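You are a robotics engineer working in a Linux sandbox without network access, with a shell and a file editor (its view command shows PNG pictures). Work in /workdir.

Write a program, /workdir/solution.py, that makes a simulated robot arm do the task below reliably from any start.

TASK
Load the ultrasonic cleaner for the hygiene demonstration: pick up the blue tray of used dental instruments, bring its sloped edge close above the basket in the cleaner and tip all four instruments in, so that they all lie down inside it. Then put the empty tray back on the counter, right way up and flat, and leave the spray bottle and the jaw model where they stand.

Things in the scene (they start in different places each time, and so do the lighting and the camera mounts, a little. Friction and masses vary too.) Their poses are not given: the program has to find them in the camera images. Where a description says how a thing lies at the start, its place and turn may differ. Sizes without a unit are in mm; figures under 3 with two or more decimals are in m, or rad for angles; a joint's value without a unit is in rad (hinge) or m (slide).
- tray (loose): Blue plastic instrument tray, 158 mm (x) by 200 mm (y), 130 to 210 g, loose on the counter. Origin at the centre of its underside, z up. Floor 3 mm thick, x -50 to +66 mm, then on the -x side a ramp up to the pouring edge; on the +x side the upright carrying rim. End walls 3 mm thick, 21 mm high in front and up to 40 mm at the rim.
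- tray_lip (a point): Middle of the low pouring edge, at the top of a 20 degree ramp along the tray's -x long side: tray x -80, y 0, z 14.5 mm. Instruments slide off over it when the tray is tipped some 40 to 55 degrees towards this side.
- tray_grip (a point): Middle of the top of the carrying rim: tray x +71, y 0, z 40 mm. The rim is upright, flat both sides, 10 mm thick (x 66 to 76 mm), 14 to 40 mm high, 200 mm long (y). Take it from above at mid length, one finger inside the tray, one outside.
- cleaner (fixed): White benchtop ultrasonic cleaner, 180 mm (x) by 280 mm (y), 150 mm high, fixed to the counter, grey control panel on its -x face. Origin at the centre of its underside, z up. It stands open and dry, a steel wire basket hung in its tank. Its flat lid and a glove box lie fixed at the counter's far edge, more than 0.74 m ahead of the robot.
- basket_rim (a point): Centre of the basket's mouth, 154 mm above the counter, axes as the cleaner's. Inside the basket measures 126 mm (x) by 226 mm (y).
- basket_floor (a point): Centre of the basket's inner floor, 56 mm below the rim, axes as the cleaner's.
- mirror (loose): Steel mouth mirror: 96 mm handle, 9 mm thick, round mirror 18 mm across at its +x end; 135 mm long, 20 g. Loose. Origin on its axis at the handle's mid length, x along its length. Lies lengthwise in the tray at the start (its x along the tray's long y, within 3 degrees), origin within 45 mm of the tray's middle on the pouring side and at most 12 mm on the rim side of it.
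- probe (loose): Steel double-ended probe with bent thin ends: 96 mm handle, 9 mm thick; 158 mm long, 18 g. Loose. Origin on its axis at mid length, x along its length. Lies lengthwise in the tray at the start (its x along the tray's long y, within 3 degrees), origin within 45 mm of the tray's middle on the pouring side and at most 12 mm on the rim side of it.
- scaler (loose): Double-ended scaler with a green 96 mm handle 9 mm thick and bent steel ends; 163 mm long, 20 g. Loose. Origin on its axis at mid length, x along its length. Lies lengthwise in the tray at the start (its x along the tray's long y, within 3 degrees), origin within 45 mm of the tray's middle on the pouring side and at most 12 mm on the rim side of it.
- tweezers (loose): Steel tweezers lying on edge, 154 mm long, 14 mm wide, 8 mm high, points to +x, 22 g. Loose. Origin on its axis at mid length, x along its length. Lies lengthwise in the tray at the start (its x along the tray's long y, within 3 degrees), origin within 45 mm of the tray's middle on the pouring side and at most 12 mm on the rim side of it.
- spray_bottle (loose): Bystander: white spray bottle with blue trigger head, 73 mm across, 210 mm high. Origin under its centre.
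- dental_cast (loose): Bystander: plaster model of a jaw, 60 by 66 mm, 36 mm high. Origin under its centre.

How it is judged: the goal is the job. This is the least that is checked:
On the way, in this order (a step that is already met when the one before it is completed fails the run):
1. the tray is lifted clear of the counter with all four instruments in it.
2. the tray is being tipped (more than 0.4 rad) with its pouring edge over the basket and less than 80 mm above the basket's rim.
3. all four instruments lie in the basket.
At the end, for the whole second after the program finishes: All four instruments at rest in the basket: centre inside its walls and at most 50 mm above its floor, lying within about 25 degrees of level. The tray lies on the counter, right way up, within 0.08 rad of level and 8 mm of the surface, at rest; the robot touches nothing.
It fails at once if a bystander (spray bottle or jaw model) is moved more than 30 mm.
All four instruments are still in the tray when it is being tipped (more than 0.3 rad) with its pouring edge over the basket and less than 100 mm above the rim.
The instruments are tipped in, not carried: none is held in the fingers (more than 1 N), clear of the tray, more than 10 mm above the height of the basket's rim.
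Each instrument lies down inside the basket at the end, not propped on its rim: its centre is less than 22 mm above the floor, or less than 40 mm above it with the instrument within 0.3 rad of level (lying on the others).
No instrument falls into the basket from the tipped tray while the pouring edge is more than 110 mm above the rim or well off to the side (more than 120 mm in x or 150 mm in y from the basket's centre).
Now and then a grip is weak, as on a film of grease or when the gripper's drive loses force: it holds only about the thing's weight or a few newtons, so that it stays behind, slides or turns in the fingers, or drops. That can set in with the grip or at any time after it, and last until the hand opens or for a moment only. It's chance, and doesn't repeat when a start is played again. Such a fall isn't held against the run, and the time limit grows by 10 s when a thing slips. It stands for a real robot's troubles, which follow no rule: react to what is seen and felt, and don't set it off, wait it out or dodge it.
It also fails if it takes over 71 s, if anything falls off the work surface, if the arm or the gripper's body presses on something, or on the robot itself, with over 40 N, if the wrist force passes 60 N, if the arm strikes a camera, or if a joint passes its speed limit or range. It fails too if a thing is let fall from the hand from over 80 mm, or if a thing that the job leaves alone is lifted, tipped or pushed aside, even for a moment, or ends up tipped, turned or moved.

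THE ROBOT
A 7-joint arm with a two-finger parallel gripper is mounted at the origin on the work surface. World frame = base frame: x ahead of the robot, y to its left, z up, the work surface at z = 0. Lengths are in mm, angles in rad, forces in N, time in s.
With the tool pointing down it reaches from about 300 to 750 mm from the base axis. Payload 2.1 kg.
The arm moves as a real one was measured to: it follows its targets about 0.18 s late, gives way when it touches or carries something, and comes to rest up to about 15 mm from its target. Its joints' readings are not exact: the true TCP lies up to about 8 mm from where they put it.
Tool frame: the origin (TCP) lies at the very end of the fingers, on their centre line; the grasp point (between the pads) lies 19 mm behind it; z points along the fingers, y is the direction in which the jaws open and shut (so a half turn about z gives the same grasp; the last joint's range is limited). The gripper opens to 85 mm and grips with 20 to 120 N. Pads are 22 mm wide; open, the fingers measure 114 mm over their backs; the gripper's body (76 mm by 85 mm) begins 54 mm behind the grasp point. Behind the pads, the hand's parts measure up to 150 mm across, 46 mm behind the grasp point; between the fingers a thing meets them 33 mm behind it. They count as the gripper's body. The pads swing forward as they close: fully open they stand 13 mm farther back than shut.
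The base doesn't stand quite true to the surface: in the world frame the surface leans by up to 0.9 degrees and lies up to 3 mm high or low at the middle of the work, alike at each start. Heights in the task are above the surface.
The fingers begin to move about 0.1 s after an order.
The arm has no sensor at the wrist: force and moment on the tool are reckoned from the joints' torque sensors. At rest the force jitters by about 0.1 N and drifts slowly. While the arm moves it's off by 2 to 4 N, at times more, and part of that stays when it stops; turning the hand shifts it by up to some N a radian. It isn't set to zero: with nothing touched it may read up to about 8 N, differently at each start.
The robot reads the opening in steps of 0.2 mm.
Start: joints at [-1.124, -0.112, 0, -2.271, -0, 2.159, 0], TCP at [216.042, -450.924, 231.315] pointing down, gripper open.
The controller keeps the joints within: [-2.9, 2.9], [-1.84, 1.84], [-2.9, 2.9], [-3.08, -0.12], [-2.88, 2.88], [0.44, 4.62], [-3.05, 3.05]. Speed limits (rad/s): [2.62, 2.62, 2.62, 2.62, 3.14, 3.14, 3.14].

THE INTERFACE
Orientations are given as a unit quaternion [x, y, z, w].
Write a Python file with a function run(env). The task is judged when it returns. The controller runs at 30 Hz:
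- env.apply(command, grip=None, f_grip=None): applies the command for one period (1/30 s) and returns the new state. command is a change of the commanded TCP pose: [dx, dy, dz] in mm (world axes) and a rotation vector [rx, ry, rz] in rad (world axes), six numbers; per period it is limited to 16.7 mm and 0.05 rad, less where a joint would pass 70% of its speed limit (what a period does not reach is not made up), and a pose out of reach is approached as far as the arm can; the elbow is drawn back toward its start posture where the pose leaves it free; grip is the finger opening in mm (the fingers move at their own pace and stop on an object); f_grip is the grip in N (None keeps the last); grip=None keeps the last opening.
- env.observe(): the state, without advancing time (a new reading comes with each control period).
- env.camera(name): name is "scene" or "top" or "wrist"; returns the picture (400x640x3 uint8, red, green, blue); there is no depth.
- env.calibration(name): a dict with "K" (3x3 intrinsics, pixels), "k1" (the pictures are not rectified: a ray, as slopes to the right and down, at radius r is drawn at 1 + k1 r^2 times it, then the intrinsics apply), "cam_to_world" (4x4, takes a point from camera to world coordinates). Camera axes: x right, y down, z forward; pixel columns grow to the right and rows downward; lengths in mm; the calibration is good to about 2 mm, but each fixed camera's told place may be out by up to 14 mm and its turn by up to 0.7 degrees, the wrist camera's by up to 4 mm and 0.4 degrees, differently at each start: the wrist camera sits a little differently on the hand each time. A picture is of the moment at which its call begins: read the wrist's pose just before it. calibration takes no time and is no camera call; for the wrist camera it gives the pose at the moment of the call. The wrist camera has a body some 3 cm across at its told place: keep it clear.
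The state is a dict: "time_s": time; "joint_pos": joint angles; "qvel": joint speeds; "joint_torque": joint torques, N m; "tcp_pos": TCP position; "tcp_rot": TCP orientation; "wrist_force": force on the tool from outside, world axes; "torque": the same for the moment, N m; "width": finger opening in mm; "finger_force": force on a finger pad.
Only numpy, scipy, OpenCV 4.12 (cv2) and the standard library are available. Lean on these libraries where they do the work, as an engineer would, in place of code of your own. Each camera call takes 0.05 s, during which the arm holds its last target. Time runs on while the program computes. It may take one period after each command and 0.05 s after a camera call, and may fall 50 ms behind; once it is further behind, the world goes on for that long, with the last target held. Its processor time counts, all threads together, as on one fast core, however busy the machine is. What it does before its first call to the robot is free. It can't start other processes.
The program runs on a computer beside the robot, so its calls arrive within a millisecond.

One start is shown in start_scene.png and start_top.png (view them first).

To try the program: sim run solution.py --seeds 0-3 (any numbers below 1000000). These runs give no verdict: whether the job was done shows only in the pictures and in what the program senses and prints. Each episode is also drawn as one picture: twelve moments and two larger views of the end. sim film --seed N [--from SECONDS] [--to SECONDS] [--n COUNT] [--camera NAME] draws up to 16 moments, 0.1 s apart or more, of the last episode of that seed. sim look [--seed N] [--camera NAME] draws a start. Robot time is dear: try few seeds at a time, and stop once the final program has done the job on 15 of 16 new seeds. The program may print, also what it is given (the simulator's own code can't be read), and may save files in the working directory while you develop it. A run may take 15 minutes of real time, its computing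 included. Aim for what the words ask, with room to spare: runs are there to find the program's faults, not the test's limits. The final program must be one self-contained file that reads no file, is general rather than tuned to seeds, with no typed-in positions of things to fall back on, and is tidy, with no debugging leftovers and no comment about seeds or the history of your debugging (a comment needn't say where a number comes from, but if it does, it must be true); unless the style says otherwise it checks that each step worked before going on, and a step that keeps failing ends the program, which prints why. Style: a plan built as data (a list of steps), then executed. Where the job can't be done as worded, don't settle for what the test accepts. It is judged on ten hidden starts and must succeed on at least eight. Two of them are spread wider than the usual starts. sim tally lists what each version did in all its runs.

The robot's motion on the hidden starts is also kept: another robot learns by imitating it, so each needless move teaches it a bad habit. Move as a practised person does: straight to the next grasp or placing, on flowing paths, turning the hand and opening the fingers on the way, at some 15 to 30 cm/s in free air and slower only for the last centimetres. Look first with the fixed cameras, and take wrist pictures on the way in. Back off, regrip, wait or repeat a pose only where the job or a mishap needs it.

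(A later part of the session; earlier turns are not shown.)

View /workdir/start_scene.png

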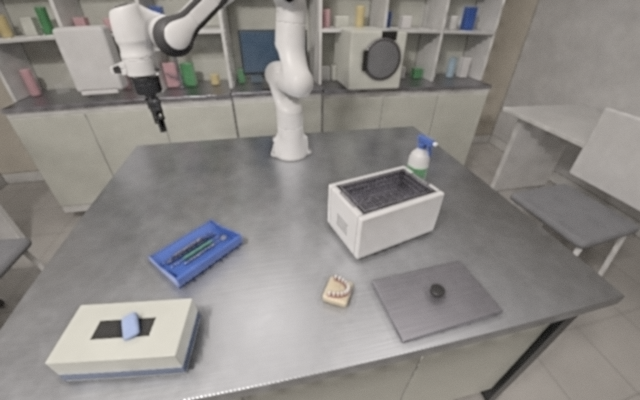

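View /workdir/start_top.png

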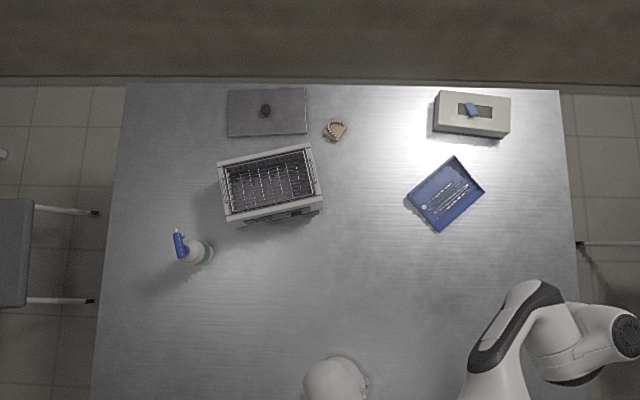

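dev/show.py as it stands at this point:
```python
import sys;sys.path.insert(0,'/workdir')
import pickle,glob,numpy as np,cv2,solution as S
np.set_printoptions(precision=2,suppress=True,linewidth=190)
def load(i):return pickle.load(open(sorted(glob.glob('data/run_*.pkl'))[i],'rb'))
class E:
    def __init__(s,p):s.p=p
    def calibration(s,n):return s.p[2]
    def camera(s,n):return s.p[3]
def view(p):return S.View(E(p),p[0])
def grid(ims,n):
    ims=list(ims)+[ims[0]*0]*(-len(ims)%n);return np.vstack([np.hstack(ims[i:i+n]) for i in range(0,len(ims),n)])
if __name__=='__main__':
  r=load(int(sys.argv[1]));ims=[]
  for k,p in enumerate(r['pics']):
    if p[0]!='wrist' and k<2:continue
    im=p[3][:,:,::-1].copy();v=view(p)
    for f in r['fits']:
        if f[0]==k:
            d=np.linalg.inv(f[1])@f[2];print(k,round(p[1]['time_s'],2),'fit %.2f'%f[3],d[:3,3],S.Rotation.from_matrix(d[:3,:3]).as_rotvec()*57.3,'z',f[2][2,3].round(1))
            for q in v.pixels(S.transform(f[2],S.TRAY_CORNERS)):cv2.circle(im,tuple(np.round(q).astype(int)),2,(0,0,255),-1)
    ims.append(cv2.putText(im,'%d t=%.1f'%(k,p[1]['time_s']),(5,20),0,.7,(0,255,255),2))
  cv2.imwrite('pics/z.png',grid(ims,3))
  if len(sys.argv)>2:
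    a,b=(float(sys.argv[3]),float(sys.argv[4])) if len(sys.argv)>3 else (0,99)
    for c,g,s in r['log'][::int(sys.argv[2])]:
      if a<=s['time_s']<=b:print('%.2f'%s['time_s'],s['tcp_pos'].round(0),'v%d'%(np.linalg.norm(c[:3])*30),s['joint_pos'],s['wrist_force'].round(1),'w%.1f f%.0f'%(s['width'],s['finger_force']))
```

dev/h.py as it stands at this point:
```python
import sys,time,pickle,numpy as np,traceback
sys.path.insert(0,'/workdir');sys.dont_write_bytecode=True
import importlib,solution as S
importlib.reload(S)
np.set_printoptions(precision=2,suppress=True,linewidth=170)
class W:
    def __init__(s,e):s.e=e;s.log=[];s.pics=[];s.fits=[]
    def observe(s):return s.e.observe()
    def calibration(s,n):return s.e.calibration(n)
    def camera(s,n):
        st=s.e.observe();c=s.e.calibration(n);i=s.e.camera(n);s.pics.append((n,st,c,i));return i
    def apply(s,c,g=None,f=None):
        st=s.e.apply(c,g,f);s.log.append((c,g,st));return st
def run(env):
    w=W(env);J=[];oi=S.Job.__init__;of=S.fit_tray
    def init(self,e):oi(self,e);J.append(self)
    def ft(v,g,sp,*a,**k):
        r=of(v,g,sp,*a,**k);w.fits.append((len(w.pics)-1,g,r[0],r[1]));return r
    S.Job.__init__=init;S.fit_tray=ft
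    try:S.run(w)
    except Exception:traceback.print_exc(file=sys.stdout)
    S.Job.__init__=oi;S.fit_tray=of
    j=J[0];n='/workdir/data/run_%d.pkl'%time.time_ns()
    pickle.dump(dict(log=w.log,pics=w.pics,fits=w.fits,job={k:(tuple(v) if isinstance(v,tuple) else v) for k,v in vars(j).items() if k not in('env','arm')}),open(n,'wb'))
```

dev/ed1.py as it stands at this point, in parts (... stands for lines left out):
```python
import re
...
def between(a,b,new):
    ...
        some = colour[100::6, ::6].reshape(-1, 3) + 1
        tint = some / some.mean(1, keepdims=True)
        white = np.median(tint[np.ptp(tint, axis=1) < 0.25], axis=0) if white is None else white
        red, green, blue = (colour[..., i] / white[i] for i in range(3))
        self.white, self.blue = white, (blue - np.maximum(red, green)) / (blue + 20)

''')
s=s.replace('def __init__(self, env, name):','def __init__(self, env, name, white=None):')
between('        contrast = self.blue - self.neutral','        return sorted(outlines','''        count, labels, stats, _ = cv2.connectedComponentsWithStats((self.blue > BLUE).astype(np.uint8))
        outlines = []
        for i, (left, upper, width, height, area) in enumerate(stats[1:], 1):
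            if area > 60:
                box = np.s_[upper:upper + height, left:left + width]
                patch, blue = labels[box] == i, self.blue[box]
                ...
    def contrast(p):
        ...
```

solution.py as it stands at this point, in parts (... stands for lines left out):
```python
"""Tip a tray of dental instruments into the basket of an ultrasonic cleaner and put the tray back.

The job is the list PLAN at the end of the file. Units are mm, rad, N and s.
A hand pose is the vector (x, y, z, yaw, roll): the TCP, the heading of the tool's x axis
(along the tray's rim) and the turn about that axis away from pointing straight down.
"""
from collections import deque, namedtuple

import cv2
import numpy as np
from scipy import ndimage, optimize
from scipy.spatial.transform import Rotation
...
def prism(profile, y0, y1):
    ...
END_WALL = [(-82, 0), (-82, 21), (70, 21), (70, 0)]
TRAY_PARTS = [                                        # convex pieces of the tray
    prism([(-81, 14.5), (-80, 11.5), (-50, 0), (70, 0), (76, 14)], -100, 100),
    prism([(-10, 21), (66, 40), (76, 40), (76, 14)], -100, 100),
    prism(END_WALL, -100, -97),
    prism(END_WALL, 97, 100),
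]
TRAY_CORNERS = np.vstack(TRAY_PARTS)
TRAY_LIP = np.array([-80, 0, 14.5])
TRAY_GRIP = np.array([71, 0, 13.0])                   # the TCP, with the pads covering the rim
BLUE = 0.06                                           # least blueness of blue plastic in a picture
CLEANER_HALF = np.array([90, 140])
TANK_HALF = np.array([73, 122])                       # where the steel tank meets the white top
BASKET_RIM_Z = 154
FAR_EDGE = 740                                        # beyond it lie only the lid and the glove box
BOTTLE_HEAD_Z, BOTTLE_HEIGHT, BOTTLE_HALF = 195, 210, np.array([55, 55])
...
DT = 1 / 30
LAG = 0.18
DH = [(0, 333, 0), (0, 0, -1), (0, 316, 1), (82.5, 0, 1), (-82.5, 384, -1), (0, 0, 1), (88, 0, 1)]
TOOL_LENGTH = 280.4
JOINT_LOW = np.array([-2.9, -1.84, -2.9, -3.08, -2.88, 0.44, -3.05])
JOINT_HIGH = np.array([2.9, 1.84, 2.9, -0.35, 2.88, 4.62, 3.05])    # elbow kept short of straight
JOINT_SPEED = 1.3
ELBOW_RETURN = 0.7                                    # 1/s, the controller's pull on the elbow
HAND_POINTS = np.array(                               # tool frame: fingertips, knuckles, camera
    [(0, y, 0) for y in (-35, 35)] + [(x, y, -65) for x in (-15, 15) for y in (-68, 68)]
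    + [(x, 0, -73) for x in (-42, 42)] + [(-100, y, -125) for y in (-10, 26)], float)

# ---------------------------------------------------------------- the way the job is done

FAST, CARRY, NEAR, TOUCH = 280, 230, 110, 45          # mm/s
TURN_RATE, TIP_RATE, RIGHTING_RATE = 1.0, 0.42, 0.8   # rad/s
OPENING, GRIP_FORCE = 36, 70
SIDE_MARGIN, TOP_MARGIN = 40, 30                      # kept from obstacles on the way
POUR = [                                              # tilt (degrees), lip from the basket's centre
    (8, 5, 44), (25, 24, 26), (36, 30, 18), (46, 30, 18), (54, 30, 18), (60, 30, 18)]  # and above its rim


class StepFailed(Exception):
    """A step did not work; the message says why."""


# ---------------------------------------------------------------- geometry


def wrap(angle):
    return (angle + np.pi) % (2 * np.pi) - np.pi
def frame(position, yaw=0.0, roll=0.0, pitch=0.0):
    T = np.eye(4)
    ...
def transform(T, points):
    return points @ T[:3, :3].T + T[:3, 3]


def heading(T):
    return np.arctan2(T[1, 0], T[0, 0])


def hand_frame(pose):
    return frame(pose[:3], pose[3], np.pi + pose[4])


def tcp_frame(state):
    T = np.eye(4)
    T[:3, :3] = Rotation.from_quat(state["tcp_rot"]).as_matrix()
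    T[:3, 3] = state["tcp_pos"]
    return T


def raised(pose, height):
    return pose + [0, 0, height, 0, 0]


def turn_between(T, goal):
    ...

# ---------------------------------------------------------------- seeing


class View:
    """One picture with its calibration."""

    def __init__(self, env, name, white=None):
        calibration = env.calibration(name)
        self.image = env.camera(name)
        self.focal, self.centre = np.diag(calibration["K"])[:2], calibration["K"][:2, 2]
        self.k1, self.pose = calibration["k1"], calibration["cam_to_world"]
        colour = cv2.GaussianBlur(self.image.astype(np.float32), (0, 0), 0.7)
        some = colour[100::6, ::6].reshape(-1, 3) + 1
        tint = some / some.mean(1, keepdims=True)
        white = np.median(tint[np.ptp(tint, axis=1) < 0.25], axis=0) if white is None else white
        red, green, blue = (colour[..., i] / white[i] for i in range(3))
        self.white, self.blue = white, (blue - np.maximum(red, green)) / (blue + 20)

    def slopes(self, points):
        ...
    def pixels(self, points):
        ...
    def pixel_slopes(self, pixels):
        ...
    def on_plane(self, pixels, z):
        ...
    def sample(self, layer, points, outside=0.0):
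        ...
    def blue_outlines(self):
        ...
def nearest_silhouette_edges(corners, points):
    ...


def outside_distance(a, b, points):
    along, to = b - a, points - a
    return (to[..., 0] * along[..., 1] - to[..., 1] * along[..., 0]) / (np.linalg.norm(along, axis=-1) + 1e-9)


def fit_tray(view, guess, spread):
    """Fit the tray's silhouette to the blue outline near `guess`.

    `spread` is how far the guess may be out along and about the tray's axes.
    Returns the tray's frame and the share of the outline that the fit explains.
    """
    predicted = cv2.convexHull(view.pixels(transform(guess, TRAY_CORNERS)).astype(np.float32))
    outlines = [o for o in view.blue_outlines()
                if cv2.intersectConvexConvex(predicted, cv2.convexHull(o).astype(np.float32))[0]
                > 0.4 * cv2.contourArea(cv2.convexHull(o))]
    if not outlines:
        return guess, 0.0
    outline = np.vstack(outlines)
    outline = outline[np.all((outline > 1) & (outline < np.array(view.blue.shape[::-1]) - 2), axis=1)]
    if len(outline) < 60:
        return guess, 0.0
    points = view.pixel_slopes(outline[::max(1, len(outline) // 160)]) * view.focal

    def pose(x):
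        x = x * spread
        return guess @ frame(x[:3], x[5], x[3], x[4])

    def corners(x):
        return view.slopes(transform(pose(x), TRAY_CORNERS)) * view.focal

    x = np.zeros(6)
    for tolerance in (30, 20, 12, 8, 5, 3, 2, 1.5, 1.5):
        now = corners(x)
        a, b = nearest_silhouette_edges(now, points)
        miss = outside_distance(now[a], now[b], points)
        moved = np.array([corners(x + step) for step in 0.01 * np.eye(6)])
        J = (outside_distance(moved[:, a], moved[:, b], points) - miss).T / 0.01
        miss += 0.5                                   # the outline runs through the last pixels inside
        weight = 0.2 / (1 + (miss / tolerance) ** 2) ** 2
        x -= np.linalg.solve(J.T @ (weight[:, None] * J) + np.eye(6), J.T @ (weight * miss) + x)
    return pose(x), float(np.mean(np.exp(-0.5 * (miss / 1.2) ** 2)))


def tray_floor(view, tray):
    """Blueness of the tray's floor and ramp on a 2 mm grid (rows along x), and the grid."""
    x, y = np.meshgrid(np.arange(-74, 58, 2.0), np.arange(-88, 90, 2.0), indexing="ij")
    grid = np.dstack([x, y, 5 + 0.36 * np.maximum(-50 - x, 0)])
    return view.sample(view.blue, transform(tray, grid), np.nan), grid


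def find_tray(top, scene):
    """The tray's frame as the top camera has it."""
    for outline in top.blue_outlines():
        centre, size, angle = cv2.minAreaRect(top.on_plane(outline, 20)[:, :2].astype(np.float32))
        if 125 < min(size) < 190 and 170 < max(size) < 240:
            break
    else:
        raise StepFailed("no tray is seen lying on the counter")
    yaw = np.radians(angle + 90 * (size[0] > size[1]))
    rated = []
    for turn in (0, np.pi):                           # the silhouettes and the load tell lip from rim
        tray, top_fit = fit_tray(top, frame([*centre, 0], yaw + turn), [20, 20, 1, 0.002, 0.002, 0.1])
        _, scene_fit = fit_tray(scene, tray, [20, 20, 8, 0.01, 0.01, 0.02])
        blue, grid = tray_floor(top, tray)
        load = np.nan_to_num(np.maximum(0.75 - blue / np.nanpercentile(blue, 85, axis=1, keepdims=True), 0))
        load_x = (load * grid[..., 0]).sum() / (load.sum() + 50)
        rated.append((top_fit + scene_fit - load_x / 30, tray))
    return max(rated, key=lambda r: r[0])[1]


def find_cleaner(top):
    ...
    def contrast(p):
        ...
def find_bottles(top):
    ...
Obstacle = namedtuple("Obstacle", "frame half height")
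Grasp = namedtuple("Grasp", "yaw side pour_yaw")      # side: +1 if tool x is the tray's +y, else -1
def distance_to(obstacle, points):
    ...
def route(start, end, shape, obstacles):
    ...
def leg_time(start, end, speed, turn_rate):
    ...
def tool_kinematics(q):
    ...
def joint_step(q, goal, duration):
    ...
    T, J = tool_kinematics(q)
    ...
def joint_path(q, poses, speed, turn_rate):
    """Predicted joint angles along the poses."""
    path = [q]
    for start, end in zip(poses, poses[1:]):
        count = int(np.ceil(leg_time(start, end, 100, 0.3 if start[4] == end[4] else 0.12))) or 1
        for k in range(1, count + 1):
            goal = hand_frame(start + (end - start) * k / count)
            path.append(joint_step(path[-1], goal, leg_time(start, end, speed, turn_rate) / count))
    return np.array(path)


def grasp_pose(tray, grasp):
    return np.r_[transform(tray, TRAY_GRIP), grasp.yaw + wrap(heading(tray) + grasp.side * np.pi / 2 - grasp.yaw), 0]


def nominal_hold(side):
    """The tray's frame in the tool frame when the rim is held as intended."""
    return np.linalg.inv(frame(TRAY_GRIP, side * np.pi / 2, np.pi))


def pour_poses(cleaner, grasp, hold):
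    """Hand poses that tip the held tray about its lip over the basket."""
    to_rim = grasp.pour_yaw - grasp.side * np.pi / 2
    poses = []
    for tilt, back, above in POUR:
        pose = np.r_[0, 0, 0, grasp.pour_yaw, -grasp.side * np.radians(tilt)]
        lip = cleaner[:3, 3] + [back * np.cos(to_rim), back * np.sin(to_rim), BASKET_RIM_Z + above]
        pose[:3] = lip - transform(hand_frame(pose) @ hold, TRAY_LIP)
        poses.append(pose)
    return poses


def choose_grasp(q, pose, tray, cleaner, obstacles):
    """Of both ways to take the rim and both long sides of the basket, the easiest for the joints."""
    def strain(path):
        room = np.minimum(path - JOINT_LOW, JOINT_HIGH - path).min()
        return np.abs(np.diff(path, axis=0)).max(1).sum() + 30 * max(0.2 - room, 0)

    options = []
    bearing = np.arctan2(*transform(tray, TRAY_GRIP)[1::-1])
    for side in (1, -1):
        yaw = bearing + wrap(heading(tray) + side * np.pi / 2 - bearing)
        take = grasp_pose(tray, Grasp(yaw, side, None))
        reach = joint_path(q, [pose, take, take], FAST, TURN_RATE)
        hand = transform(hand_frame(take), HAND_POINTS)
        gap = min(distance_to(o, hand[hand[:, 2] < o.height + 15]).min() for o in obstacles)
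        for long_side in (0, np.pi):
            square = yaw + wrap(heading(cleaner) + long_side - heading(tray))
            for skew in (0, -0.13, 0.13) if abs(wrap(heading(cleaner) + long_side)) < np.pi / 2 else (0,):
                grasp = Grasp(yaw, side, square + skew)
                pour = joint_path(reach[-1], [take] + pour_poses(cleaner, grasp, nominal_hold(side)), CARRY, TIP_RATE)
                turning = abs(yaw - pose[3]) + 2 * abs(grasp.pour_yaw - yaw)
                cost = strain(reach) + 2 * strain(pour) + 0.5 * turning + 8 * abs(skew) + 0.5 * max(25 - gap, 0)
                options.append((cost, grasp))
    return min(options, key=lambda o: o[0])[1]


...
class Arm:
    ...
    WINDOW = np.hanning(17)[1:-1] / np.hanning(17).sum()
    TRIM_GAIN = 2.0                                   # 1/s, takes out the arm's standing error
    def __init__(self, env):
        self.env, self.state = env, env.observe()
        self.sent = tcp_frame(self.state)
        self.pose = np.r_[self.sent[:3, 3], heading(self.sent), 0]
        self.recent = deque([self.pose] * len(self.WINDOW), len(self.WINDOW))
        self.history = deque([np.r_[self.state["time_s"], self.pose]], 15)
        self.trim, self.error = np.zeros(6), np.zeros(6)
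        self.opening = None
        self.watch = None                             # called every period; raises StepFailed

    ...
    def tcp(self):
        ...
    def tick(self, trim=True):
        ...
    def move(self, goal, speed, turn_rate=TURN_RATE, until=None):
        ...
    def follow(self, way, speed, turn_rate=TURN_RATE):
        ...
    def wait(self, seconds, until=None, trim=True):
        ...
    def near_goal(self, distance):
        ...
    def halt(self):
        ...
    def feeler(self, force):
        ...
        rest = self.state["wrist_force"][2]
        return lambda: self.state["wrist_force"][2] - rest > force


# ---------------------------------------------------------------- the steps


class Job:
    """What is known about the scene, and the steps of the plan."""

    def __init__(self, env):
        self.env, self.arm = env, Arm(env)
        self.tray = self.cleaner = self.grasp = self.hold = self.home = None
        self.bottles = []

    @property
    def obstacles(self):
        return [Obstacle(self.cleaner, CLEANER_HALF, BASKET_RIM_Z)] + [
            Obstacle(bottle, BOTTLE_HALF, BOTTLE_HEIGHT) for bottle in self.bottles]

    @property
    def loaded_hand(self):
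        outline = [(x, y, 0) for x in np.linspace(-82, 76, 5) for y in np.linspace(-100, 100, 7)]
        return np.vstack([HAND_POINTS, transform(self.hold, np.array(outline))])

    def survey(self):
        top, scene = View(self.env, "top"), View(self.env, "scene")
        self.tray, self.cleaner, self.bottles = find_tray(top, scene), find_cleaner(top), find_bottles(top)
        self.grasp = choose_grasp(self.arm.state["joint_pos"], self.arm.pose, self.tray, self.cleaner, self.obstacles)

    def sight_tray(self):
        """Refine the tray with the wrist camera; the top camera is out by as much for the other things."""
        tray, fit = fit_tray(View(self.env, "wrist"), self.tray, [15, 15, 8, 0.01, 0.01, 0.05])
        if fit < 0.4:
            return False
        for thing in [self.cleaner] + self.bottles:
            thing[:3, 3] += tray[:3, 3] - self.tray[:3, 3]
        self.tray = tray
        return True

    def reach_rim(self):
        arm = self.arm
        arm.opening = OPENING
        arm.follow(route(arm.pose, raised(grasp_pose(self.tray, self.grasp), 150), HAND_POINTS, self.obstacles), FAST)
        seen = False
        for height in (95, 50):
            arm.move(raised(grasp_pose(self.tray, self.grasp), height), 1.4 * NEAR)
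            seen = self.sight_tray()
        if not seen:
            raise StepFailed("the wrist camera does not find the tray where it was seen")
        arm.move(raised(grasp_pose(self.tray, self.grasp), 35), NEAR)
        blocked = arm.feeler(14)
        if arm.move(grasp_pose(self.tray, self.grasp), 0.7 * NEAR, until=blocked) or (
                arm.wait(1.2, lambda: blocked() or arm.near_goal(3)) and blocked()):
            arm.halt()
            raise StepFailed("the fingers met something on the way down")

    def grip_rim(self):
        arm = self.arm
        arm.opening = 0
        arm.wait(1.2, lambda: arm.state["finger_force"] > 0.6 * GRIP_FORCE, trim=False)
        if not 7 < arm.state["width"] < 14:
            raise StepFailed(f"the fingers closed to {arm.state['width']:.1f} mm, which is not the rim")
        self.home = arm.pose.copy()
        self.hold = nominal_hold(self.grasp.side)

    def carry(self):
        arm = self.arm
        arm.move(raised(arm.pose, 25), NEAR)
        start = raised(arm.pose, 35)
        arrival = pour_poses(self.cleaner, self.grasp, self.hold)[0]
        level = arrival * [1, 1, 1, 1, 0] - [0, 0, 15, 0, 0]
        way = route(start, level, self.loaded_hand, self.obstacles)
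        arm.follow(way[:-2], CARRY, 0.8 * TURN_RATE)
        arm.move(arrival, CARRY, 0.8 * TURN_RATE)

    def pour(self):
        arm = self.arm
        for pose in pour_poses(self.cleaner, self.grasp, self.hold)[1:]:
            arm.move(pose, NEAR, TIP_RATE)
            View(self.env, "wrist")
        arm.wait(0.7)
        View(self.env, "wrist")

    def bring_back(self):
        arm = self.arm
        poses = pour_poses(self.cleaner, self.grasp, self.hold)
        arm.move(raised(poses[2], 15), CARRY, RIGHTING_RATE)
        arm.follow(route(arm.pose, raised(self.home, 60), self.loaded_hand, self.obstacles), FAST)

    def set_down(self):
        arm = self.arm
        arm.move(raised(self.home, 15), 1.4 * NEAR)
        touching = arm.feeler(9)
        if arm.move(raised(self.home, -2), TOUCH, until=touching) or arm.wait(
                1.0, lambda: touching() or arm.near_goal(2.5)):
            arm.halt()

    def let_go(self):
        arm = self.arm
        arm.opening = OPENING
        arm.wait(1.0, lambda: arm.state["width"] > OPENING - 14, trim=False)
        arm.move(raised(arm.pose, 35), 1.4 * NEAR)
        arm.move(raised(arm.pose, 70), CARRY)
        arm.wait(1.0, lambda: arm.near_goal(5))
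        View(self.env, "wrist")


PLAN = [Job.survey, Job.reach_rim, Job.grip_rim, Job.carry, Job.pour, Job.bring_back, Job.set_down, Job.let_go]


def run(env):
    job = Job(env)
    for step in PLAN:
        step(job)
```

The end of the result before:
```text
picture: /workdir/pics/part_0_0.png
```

```bash
cd /workdir; cat > dev/p5.py <<'E'
import sys;sys.path.insert(0,'dev')
from show import *
import time
r=load(-1);hold=r['job']['hold'];ims=[]
for k in range(4,10):
    p=r['pics'][k];t=time.process_time();v=view(p);t1=time.process_time();g=S.tcp_frame(p[1])@hold
    T,f=S.fit_tray(v,g,[4,8,8,.1,.1,.03]);d=np.linalg.inv(g)@T
    print(k,round(f,2),d[:3,3],S.Rotation.from_matrix(d[:3,:3]).as_rotvec()*57.3,'lip',S.transform(d,S.TRAY_LIP)-S.TRAY_LIP,'grip',S.transform(d,S.TRAY_GRIP)-S.TRAY_GRIP,round(t1-t,3),round(time.process_time()-t1,3),'tilt',np.degrees(np.arccos(g[2,2])).round())
    b,gr=S.tray_floor(v,T)
    im=cv2.applyColorMap(np.clip(v.blue*400+30,0,255).astype(np.uint8),cv2.COLORMAP_JET)
    for q in v.pixels(S.transform(T,np.vstack([np.linspace([-80,-100,14.5],[-80,100,14.5],21),np.linspace([76,-100,40],[76,100,40],21),np.linspace([0,-100,3],[0,100,3],21)]))):cv2.circle(im,tuple(np.round(q).astype(int)),2,(255,255,255),-1)
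    ims.append(im)
cv2.imwrite('pics/z.png',grid(ims,3))
E
python3 dev/p5.py
```

View /workdir/pics/z.png

```text
4 0.39 [ -0.75   8.93 -18.34] [ 0.35 15.25  0.08] lip [5.88 8.68 2.19] grip [  0.17   9.01 -37.47] 0.012 0.02 tilt 14.0
5 0.21 [  5.32  10.39 -26.96] [-5.92 -0.15 -0.9 ] lip [  5.3   13.14 -27.3 ] grip [  5.29  10.62 -26.79] 0.008 0.016 tilt 26.0
6 0.31 [  2.46  10.04 -25.64] [-0.79  5.75 -0.29] lip [  4.31  10.69 -17.71] grip [  3.4    9.81 -32.81] 0.004 0.013 tilt 36.0
7 0.33 [-0.94  9.19 -9.48] [11.99  9.53  2.53] lip [2.69 1.37 2.79] grip [  0.21  10.88 -21.28] 0.005 0.011 tilt 44.0
8 0.32 [ -1.13   9.01 -19.41] [ 0.81 16.59  0.05] lip [6.34 8.57 2.82] grip [ -0.37   9.04 -40.22] 0.005 0.012 tilt 51.0
9 0.41 [ -1.31   9.   -19.99] [ 0.36 16.89 -0.14] lip [6.35 9.03 2.63] grip [ -0.6    8.81 -41.18] 0.005 0.012 tilt 60.0
```

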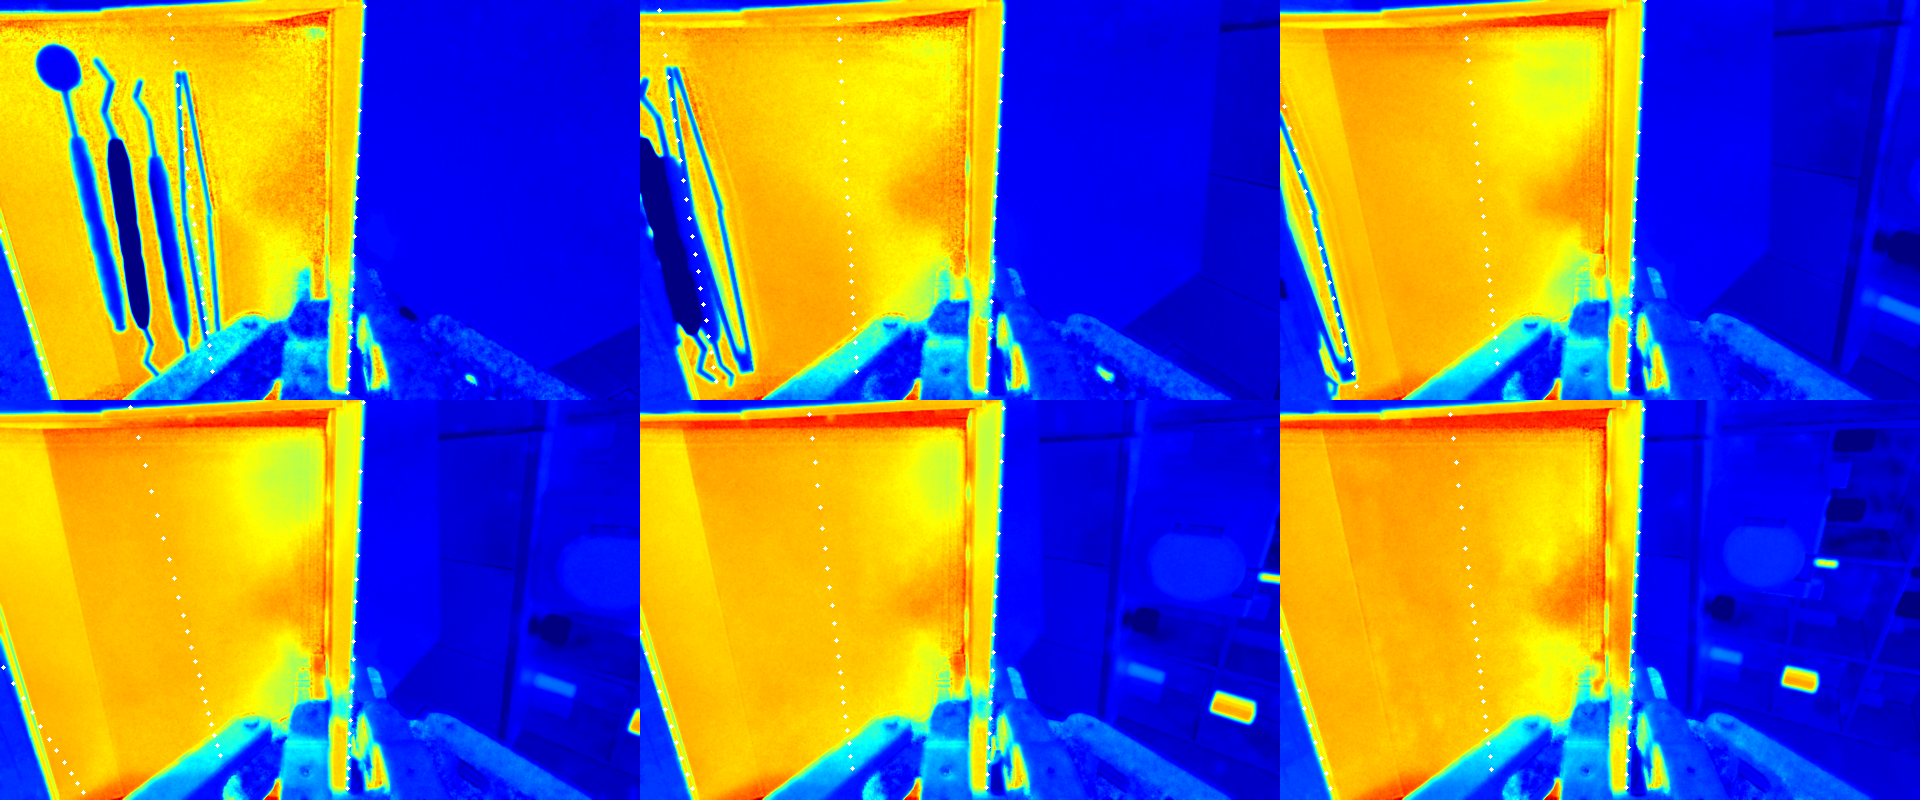

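```bash
cd /workdir; cp solution.py dev/v1.py; cat > dev/ed2.py <<'E'
s=open('solution.py').read()
def between(a,b,new):
    global s
    i=s.index(a);j=s.index(b,i) if b else len(s);s=s[:i]+new+s[j:]
def rep(a,b):
    global s
    assert a in s,a
    s=s.replace(a,b)
between('A hand pose is','"""\nfrom','''A frame is a 4x4 matrix. A hand pose is the vector (x, y, z, yaw, roll, pitch): the TCP, the heading
of the tool's x axis (along the tray's rim) and the turns away from pointing straight down.
''')
rep('def __init__(self, env, name, white=None):','def __init__(self, env, name):')
rep(' if white is None else white','')
rep('self.white, self.blue = white, (blue - np.maximum(red, green)) / (blue + 20)','''self.blue = (blue - np.maximum(red, green)) / (blue + 20)
        self.hidden = np.zeros(self.blue.shape, np.uint8)      # where an outline means nothing
        cv2.rectangle(self.hidden, (0, 0), self.blue.shape[::-1], 1, 5)
        if name == "wrist":
            cv2.fillPoly(self.hidden, [FINGERS_IN_PICTURE], 1)''')
rep('''    outline = outline[np.all((outline > 1) & (outline < np.array(view.blue.shape[::-1]) - 2), axis=1)]
''','''    outline = outline[view.hidden[outline[:, 1], outline[:, 0]] == 0]
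''')
rep('''
# ---------------------------------------------------------------- the way''','''FINGERS_IN_PICTURE = np.array(                        # pixels of the wrist camera, opening up to OPENING
    [(255, 238), (425, 238), (435, 290), (490, 295), (635, 400), (30, 400), (195, 295), (245, 290)], np.int32)

# ---------------------------------------------------------------- the way''')
rep('def fit_tray(view, guess, spread):','def fit_tray(view, guess, spread, pivot=np.zeros(3)):')
rep("along and about the tray's axes.","along the tray's axes and about them at `pivot`.")
rep('''        return guess @ frame(x[:3], x[5], x[3], x[4])
''','''        change = frame(0, x[5], x[3], x[4])
        change[:3, 3] = x[:3] + pivot - change[:3, :3] @ pivot
        return guess @ change
''')
between('def tray_floor','def find_tray','''def tray_load(view, tray):
    """Area (mm^2) of what is not blue on the visible part of the tray's floor and ramp, and its mean x."""
    x, y = np.meshgrid(np.arange(-76, 58, 2.0), np.arange(-88, 90, 2.0), indexing="ij")
    points = transform(tray, np.dstack([x, y, 4 + 0.36 * np.maximum(-50 - x, 0)]))
    seen = view.sample(view.hidden, points, outside=1) == 0
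    if not seen.any():
        return 0.0, 0.0
    blue = view.sample(view.blue, points) * seen
    plain = np.clip(np.percentile(blue, 90, axis=1, keepdims=True), 0.7 * np.percentile(blue[seen], 75), None)
    load = 4 * seen * np.clip(2 * (0.65 - blue / (plain + 1e-6)), 0, 1)
    return load.sum(), (load * x).sum() / (load.sum() + 300)


''')
between('        blue, grid = tray_floor(top, tray)','        rated.append','        _, load_x = tray_load(top, tray)\n')
between('def hand_frame','def tcp_frame','''def hand_frame(pose):
    return frame(pose[:3], pose[3], np.pi + pose[4], pose[5])


def hand_pose(T, near_yaw):
    roll, pitch, yaw = Rotation.from_matrix(T[:3, :3]).as_euler("xyz")
    return np.r_[T[:3, 3], near_yaw + wrap(yaw - near_yaw), wrap(roll - np.pi), pitch]


''')
rep('[0, 0, height, 0, 0]','[0, 0, height, 0, 0, 0]')
rep('start[4] == end[4] else','abs(start[4] - end[4]) < 0.05 else')
between('def grasp_pose','def choose_grasp','''def nominal_hold(side):
    """The tray's frame in the tool frame when the rim is held as intended."""
    return np.linalg.inv(frame(TRAY_GRIP, side * np.pi / 2, np.pi))


def holding_pose(tray, hold, near_yaw):
    return hand_pose(tray @ np.linalg.inv(hold), near_yaw)


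def pour_pose(cleaner, grasp, hold, tilt, back, above):
    """The hand pose that tips the held tray by `tilt` degrees with its lip over the basket."""
    to_rim = grasp.pour_yaw - grasp.side * np.pi / 2
    lip = cleaner[:3, 3] + [back * np.cos(to_rim), back * np.sin(to_rim), BASKET_RIM_Z + above]
    return holding_pose(frame(lip, to_rim, pitch=-np.radians(tilt)) @ frame(-TRAY_LIP), hold, grasp.pour_yaw)


''')
rep('take = grasp_pose(tray, Grasp(yaw, side, None))','hold = nominal_hold(side)\n        take = holding_pose(tray, hold, yaw)')
rep('''pour = joint_path(reach[-1], [take] + pour_poses(cleaner, grasp, nominal_hold(side)), CARRY, TIP_RATE)''','''tipping = [pour_pose(cleaner, grasp, hold, *stage) for stage in [ARRIVAL] + TIPPING + EMPTYING[:2]]
                pour = joint_path(reach[-1], [take] + tipping, CARRY, TIP_RATE)''')
between('POUR = [','\n\nclass StepF','''# Stages of the pour: tilt (degrees), lip drawn back from the basket's centre, lip above the basket's rim.
ARRIVAL = (7, 10, 42)
TIPPING = [(20, 26, 26), (32, 32, 18), (44, 32, 18)]
EMPTYING = [(54, 32, 18), (60, 32, 18), (67, 32, 18), (74, 32, 18)]      # as far as it takes
LEAVING = (25, 30, 42)
EMPTY_AREA = 60                                       # mm^2; an instrument covers several hundred
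ATTEMPTS = 3
''')
rep('self.pose = np.r_[self.sent[:3, 3], heading(self.sent), 0]','self.pose = hand_pose(self.sent, 0)')
between('class Job:',None,'''class Job:
    """What is known about the scene, and the steps that act on it."""

    def __init__(self, env):
        self.env, self.arm = env, Arm(env)
        self.tray = self.cleaner = self.grasp = None  # self.tray is where the tray lies or last lay
        self.bottles = []
        self.hold = None                              # the tray in the tool frame, while it is held
        self.hold_seen = None                         # the same as the wrist camera last saw it
        self.loaded = True

    @property
    def obstacles(self):
        return [Obstacle(self.cleaner, CLEANER_HALF, BASKET_RIM_Z)] + [
            Obstacle(bottle, BOTTLE_HALF, BOTTLE_HEIGHT) for bottle in self.bottles]

    @property
    def hand_with_tray(self):
        underside = [(x, y, 0) for x in np.linspace(-82, 76, 5) for y in np.linspace(-100, 100, 7)]
        return np.vstack([HAND_POINTS, transform(self.hold, np.array(underside))])

    def at_tray(self, height=0):
        hold = nominal_hold(self.grasp.side) if self.hold is None else self.hold
        return raised(holding_pose(self.tray, hold, self.grasp.yaw), height)

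    def at_basket(self, stage):
        return pour_pose(self.cleaner, self.grasp, self.hold, *stage)

    def sight_tray(self):
        """Refine the lying tray with the wrist camera. Returns the view and the tray's shift."""
        view = View(self.env, "wrist")
        tray, fit = fit_tray(view, self.tray, [15, 15, 8, 0.01, 0.01, 0.05])
        if fit < 0.5:
            raise StepFailed("the wrist camera does not see the tray lying as expected")
        shift, self.tray = tray[:3, 3] - self.tray[:3, 3], tray
        return view, shift

    def feel_hold(self):
        if self.arm.state["width"] < 5:
            raise StepFailed("the tray has slipped out of the fingers")

    def sight_hold(self):
        """Look at the held tray. Returns the load seen in it."""
        tcp, view = self.arm.tcp, View(self.env, "wrist")
        tray, fit = fit_tray(view, tcp @ self.hold_seen, [2, 5, 4, 0.06, 0.02, 0.015], TRAY_GRIP)
        d = np.linalg.inv(tcp @ self.hold_seen) @ tray
        print('hold %.1f fit %.2f' % (self.arm.state['time_s'], fit), transform(d, TRAY_GRIP) - TRAY_GRIP, turn_between(np.eye(4), d) * 57.3, np.round(tray_load(view, tray)))
        return tray_load(view, tray)[0]

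    def survey(self):
        top, scene = View(self.env, "top"), View(self.env, "scene")
        self.tray, self.cleaner, self.bottles = find_tray(top, scene), find_cleaner(top), find_bottles(top)
        self.grasp = choose_grasp(self.arm.state["joint_pos"], self.arm.pose, self.tray, self.cleaner, self.obstacles)

    def reach_rim(self):
        arm = self.arm
        arm.opening = OPENING
        arm.follow(route(arm.pose, self.at_tray(150), HAND_POINTS, self.obstacles), FAST)
        for height in (95, 55):
            arm.move(self.at_tray(height), 1.4 * NEAR)
            _, shift = self.sight_tray()
            for thing in [self.cleaner] + self.bottles:       # the top camera is out by as much for these
                thing[:3, 3] += shift
        arm.move(self.at_tray(35), NEAR)
        blocked = arm.feeler(14)
        if arm.move(self.at_tray(), 0.8 * NEAR, until=blocked) or (
                arm.wait(1.2, lambda: blocked() or arm.near_goal(5)) and blocked()):
            arm.halt()
            raise StepFailed("the fingers met something on the way down")

    def grip_rim(self):
        arm = self.arm
        arm.opening = 0
        arm.wait(1.2, lambda: arm.state["finger_force"] > 0.6 * GRIP_FORCE, trim=False)
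        if not 6 < arm.state["width"] < 14:
            raise StepFailed(f"the fingers closed to {arm.state['width']:.1f} mm, which is not the rim")
        self.hold = self.hold_seen = nominal_hold(self.grasp.side)
        self.tray = arm.tcp @ self.hold
        self.tray = frame(self.tray[:3, 3], heading(self.tray))
        arm.watch = self.feel_hold
        self.sight_hold()

    def carry(self):
        arm = self.arm
        arm.move(raised(arm.pose, 20), NEAR)
        way = route(raised(arm.pose, 40), self.at_basket((0, *ARRIVAL[1:])), self.hand_with_tray, self.obstacles)
        arm.move(way[0], CARRY)
        self.sight_hold()
        arm.follow(way[1:-2] + [self.at_basket(ARRIVAL)], CARRY, 0.85 * TURN_RATE)
        self.sight_hold()

    def pour(self):
        arm = self.arm
        arm.follow([self.at_basket(stage) for stage in TIPPING], NEAR, TIP_RATE)
        for stage in EMPTYING:
            arm.move(self.at_basket(stage), NEAR, TIP_RATE)
            if self.sight_hold() < EMPTY_AREA:
                self.loaded = False
                return
        raise StepFailed("something stays in the tipped tray")

    def bring_back(self):
        arm = self.arm
        arm.move(self.at_basket(LEAVING), CARRY, RIGHTING_RATE)
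        arm.follow(route(arm.pose, self.at_tray(60), self.hand_with_tray, self.obstacles), FAST)
        self.sight_hold()

    def set_down(self):
        arm = self.arm
        arm.move(self.at_tray(15), 1.4 * NEAR)
        touching = arm.feeler(9)

        def down():
            return touching() or arm.state["tcp_pos"][2] < self.at_tray(1)[2]

        if not (arm.move(self.at_tray(-5), TOUCH, until=down) or arm.wait(1.5, down)):
            raise StepFailed("the tray does not come down to the counter")
        arm.halt()

    def let_go(self):
        arm = self.arm
        arm.watch, arm.opening, self.hold = None, OPENING, None
        arm.wait(1.0, lambda: arm.state["width"] > OPENING - 14, trim=False)
        arm.move(raised(arm.pose, 35), 1.4 * NEAR)
        arm.move(raised(arm.pose, 70), CARRY)
        arm.wait(1.0, lambda: arm.near_goal(5))
        view, shift = self.sight_tray()
        print('end', shift, tray_load(view, self.tray))


PLAN = [Job.survey, Job.reach_rim, Job.grip_rim, Job.carry, Job.pour, Job.bring_back, Job.set_down, Job.let_go]


def run(env):
    job = Job(env)
    for step in PLAN:
        step(job)
''')
open('solution.py','w').write(s)
E
python3 dev/ed2.py
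python3 - <<'E'
s=open('/workdir/dev/h.py').read()
s=s.replace("    j=J[0];","""    j=J[0];print('t_end',j.arm.state['time_s'],'tray',j.tray[:3,3],np.degrees(S.heading(j.tray)).round(),'cleaner',j.cleaner[:3,3],np.degrees([j.grasp.yaw,j.grasp.pour_yaw]).round(),j.grasp.side)
    if INSPECT:
        a=j.arm;a.watch=None;a.opening=S.OPENING;y=S.heading(j.cleaner)+np.pi/2;y+=np.pi*np.round((np.clip(a.pose[3],-1.5,1.5)-y)/np.pi)
        g=np.r_[j.cleaner[:3,3]+[20*np.cos(y),20*np.sin(y),260],y,0,0]
        a.move(np.r_[a.pose[:2],260,a.pose[3:]],280);a.move(g,280);a.wait(.8);w.camera('wrist')
    """).replace("class W:","INSPECT=True\nclass W:")
open('/workdir/dev/h.py','w').write(s)
E
cat > dev/bask.py <<'E'
import sys;sys.path.insert(0,'dev')
from show import *
ims=[]
for i in range(-int(sys.argv[1]),0):
    r=load(i);v=view(r['pics'][-1]);im=v.image[:,:,::-1].copy()
    for q in v.pixels(S.transform(r['job']['cleaner'],np.array([(x,y,150) for x in(-75,0,75) for y in(-125,0,125) if x or y]))):cv2.circle(im,tuple(np.round(q).astype(int)),3,(0,0,255),-1)
    ims.append(cv2.resize(im[:,140:500],None,fx=1.35,fy=1.35))
cv2.imwrite('pics/z.png',grid(ims,4))
E
sim run dev/h.py --seeds 1,2,3,7,9,10,15,19; python3 dev/bask.py 8
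```

View /workdir/pics/z.png

```text
seed 1: ran (19.22 s, 0.07 s of it while the program computed)
  peaks (forces smoothed over 0.04 s; joint_speed as a share of its limit): {'wrist_N': 3.85, 'joint_speed': 0.62}
  printed:
    hold 4.9 fit 0.27 [-0.92  5.    0.3 ] [-0.03 -0.09  0.53] [2437.  -19.]
    hold 5.4 fit 0.27 [-0.85  5.02  0.11] [-0.07 -0.14  0.67] [2435.  -19.]
    hold 7.5 fit 0.27 [-1.49  4.37  0.47] [ 0.18 -0.42  0.34] [2515.  -18.]
    hold 9.5 fit 0.89 [-1.58  4.34  1.39] [ 0.22 -0.63  0.31] [0. 0.]
    hold 12.1 fit 0.91 [-1.55  4.27  1.  ] [ 0.47 -0.62  0.33] [0. 0.]
    end [-1.74 -1.11  1.05] (np.float64(0.0), np.float64(0.0))
    t_end 14.95 tray [534.32 132.41   4.19] 40.0 cleaner [ 508.21 -216.66    3.65] [-52. -77.] -1
seed 2: ran (19.08 s, 0.07 s of it while the program computed)
  peaks (forces smoothed over 0.04 s; joint_speed as a share of its limit): {'wrist_N': 12.5, 'joint_speed': 0.67}
  printed:
    hold 4.4 fit 0.90 [-2.87  4.09  2.52] [-0.06 -0.09 -0.35] [2396.  -24.]
    hold 5.4 fit 0.89 [-2.99  4.13  1.98] [ 0.47 -0.16 -0.32] [2389.  -24.]
    hold 6.9 fit 0.88 [-3.18  4.3   2.32] [ 0.04 -0.04 -0.22] [2396.  -24.]
    hold 8.9 fit 0.92 [-2.67  4.38  2.83] [ 0.12  0.15 -0.28] [0. 0.]
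    hold 11.6 fit 0.89 [-3.18  4.29  2.06] [ 0.23 -0.04 -0.1 ] [ 0. -0.]
    end [1.67 2.99 2.21] (np.float64(38.66718864440918), np.float64(-2.4287893048684066))
    t_end 15.05 tray [ 550.03 -103.27    1.01] -27.0 cleaner [523.76 198.8   -1.25] [62. 78.] 1
seed 3: ran (19.74 s, 0.06 s of it while the program computed)
  peaks (forces smoothed over 0.04 s; joint_speed as a share of its limit): {'wrist_N': 6.89, 'joint_speed': 0.41}
  printed:
    hold 4.8 fit 0.07 [-1.61 14.33 -3.01] [ 7.41 -0.74  0.02] [2977.  -23.]
    hold 5.2 fit 0.06 [-1.78  5.29 -3.15] [ 4.93 -0.62 -0.04] [3001.  -21.]
    hold 7.5 fit 0.05 [-2.03  2.11  0.15] [-0.06  0.02 -0.32] [2412.  -17.]
    hold 9.5 fit 0.92 [-2.47 -5.05  2.61] [-0.13 -0.31  0.04] [9. 2.]
    hold 12.2 fit 0.91 [-1.86 -5.08  3.4 ] [-0.29 -0.41 -0.2 ] [1578.  -19.]
    end [1.97 3.27 2.11] (np.float64(279.0387444496155), np.float64(-19.025002065723758))
    t_end 15.5083 tray [572.02 249.3    0.97] -108.0 cleaner [ 486.23 -212.77    0.21] [-20. -88.] 1
seed 7: ran (19.54 s, 0.06 s of it while the program computed)
  peaks (forces smoothed over 0.04 s; joint_speed as a share of its limit): {'wrist_N': 7.25, 'joint_speed': 0.45}
  printed:
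    hold 4.8 fit 0.04 [  0.24  -8.71 -16.32] [15.06 -4.39  2.19] [3313.  -35.]
    hold 6.0 fit 0.04 [  0.68  -7.77 -17.43] [13.61 -4.55  2.2 ] [3209.  -34.]
    hold 7.9 fit 0.08 [0.53 1.16 0.64] [ 5.15 -0.8  -0.66] [2631.  -20.]
    hold 9.9 fit 0.93 [-0.42 -2.2   1.37] [-0.51  0.25  0.15] [1. 0.]
    hold 12.9 fit 0.76 [-0.82 -2.23  1.09] [-0.19 -0.24  0.33] [174. -24.]
    end [-0.48  0.13  1.81] (np.float64(0.5774421691894531), np.float64(-0.14246733718577292))
    t_end 15.2083 tray [427.24 319.06   3.4 ] -98.0 cleaner [ 506.4  -172.26    3.4 ] [-10. -98.] 1
seed 9: ran (20.85 s, 0.07 s of it while the program computed)
  peaks (forces smoothed over 0.04 s; joint_speed as a share of its limit): {'wrist_N': 8.77, 'joint_speed': 0.44}
  printed:
    hold 4.6 fit 0.24 [-3.56  3.05  2.79] [ 0.08  0.4  -0.43] [2947.  -21.]
    hold 5.5 fit 0.23 [-3.45  2.91  1.65] [-0.03  0.19 -0.19] [2954.  -21.]
    hold 8.7 fit 0.01 [-3.04  5.32  0.17] [-0.64  0.05 -0.33] [2124.  -23.]
    hold 10.8 fit 0.93 [-3.57  3.21  2.48] [-0.31  0.1  -0.17] [0. 0.]
    hold 14.5 fit 0.87 [-3.85  3.24  1.93] [ 0.57 -0.41  0.13] [1056.  -20.]
    end [3.41 3.06 3.46] (np.float64(326.5977826118469), np.float64(-25.619916506279125))
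    t_end 17.2167 tray [477.24 128.23   1.46] -32.0 cleaner [ 535.52 -172.67   -1.29] [ 56. -82.] 1
seed 10: ran (17.24 s, 0.06 s of it while the program computed)
  peaks (forces smoothed over 0.04 s; joint_speed as a share of its limit): {'wrist_N': 3.86, 'joint_speed': 0.48}
  printed:
    hold 3.9 fit 0.56 [-1.45  0.2  -1.11] [-0.17 -0.07 -0.02] [2491.  -12.]
    hold 4.3 fit 0.39 [-1.31  0.22 -1.41] [-0.23 -0.27  0.06] [2559.  -12.]
    hold 6.2 fit 0.52 [-1.43  0.09 -1.36] [-0.55 -0.48 -0.02] [2774.  -13.]
    hold 8.2 fit 0.87 [-1.83 -0.17 -0.96] [-0.58 -0.76 -0.05] [0. 0.]
    hold 10.5 fit 0.90 [-1.33  0.18 -1.72] [-0.44 -0.37  0.21] [0. 0.]
    end [ 0.65 -4.86  0.32] (np.float64(0.0), np.float64(0.0))
    t_end 13.375 tray [ 560.12 -163.94    2.62] 122.0 cleaner [577.88 188.2    3.02] [30. 80.] -1
seed 15: ran (19.85 s, 0.07 s of it while the program computed)
  peaks (forces smoothed over 0.04 s; joint_speed as a share of its limit): {'wrist_N': 5.12, 'joint_speed': 0.62}
  printed:
    hold 4.3 fit 0.12 [1.74 1.46 0.63] [0.22 0.18 0.  ] [2351.  -24.]
    hold 4.7 fit 0.16 [1.76 1.43 0.71] [ 0.28  0.19 -0.01] [2339.  -23.]
    hold 7.5 fit 0.08 [1.56 3.46 1.01] [0.91 0.24 0.39] [2225.  -23.]
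    hold 9.5 fit 0.93 [1.79 1.94 1.88] [0.15 0.2  0.06] [0. 0.]
    hold 12.5 fit 0.90 [1.91 1.71 2.01] [-0.25  0.1  -0.13] [0. 0.]
    end [ 7.15 -0.4   2.09] (np.float64(0.0), np.float64(0.0))
    t_end 15.1833 tray [ 494.   -258.01    3.43] -36.0 cleaner [556.16 224.11   1.37] [53. 77.] 1
seed 19: ran (22.23 s, 0.08 s of it while the program computed)
  peaks (forces smoothed over 0.04 s; joint_speed as a share of its limit): {'wrist_N': 6.32, 'joint_speed': 0.71}
  printed:
    hold 5.3 fit 0.28 [-0.79  3.4   3.34] [0.35 0.23 0.  ] [3748.  -16.]
    hold 6.6 fit 0.28 [-0.81  3.38  2.91] [ 0.49  0.17 -0.04] [3629.  -16.]
    hold 9.2 fit 0.45 [-0.82  3.36  3.2 ] [ 0.27  0.04 -0.04] [3180.  -16.]
    hold 11.3 fit 0.80 [-0.37  3.29  4.38] [-0.42 -0.06  0.09] [0. 0.]
    hold 15.2 fit 0.85 [-0.83  3.08  4.69] [ 0.5  -0.34 -0.05] [215.  -7.]
    end [1.05 2.33 4.73] (np.float64(431.96432304382324), np.float64(-0.18375435325012193))
    t_end 17.5667 tray [451.21 320.36   2.22] 14.0 cleaner [ 511.11 -187.3    -1.32] [ -77. -110.] -1
seed 1 drawn, picture: /workdir/pics/film_30_1.png
seed 2 drawn, picture: /workdir/pics/film_30_2.png
seed 3 drawn, picture: /workdir/pics/film_30_3.png
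seed 7 drawn, picture: /workdir/pics/film_30_7.png
seed 9 drawn, picture: /workdir/pics/film_30_9.png
seed 10 drawn, picture: /workdir/pics/film_30_10.png
seed 15 drawn, picture: /workdir/pics/film_30_15.png
seed 19 drawn, picture: /workdir/pics/film_30_19.png
8 run
```

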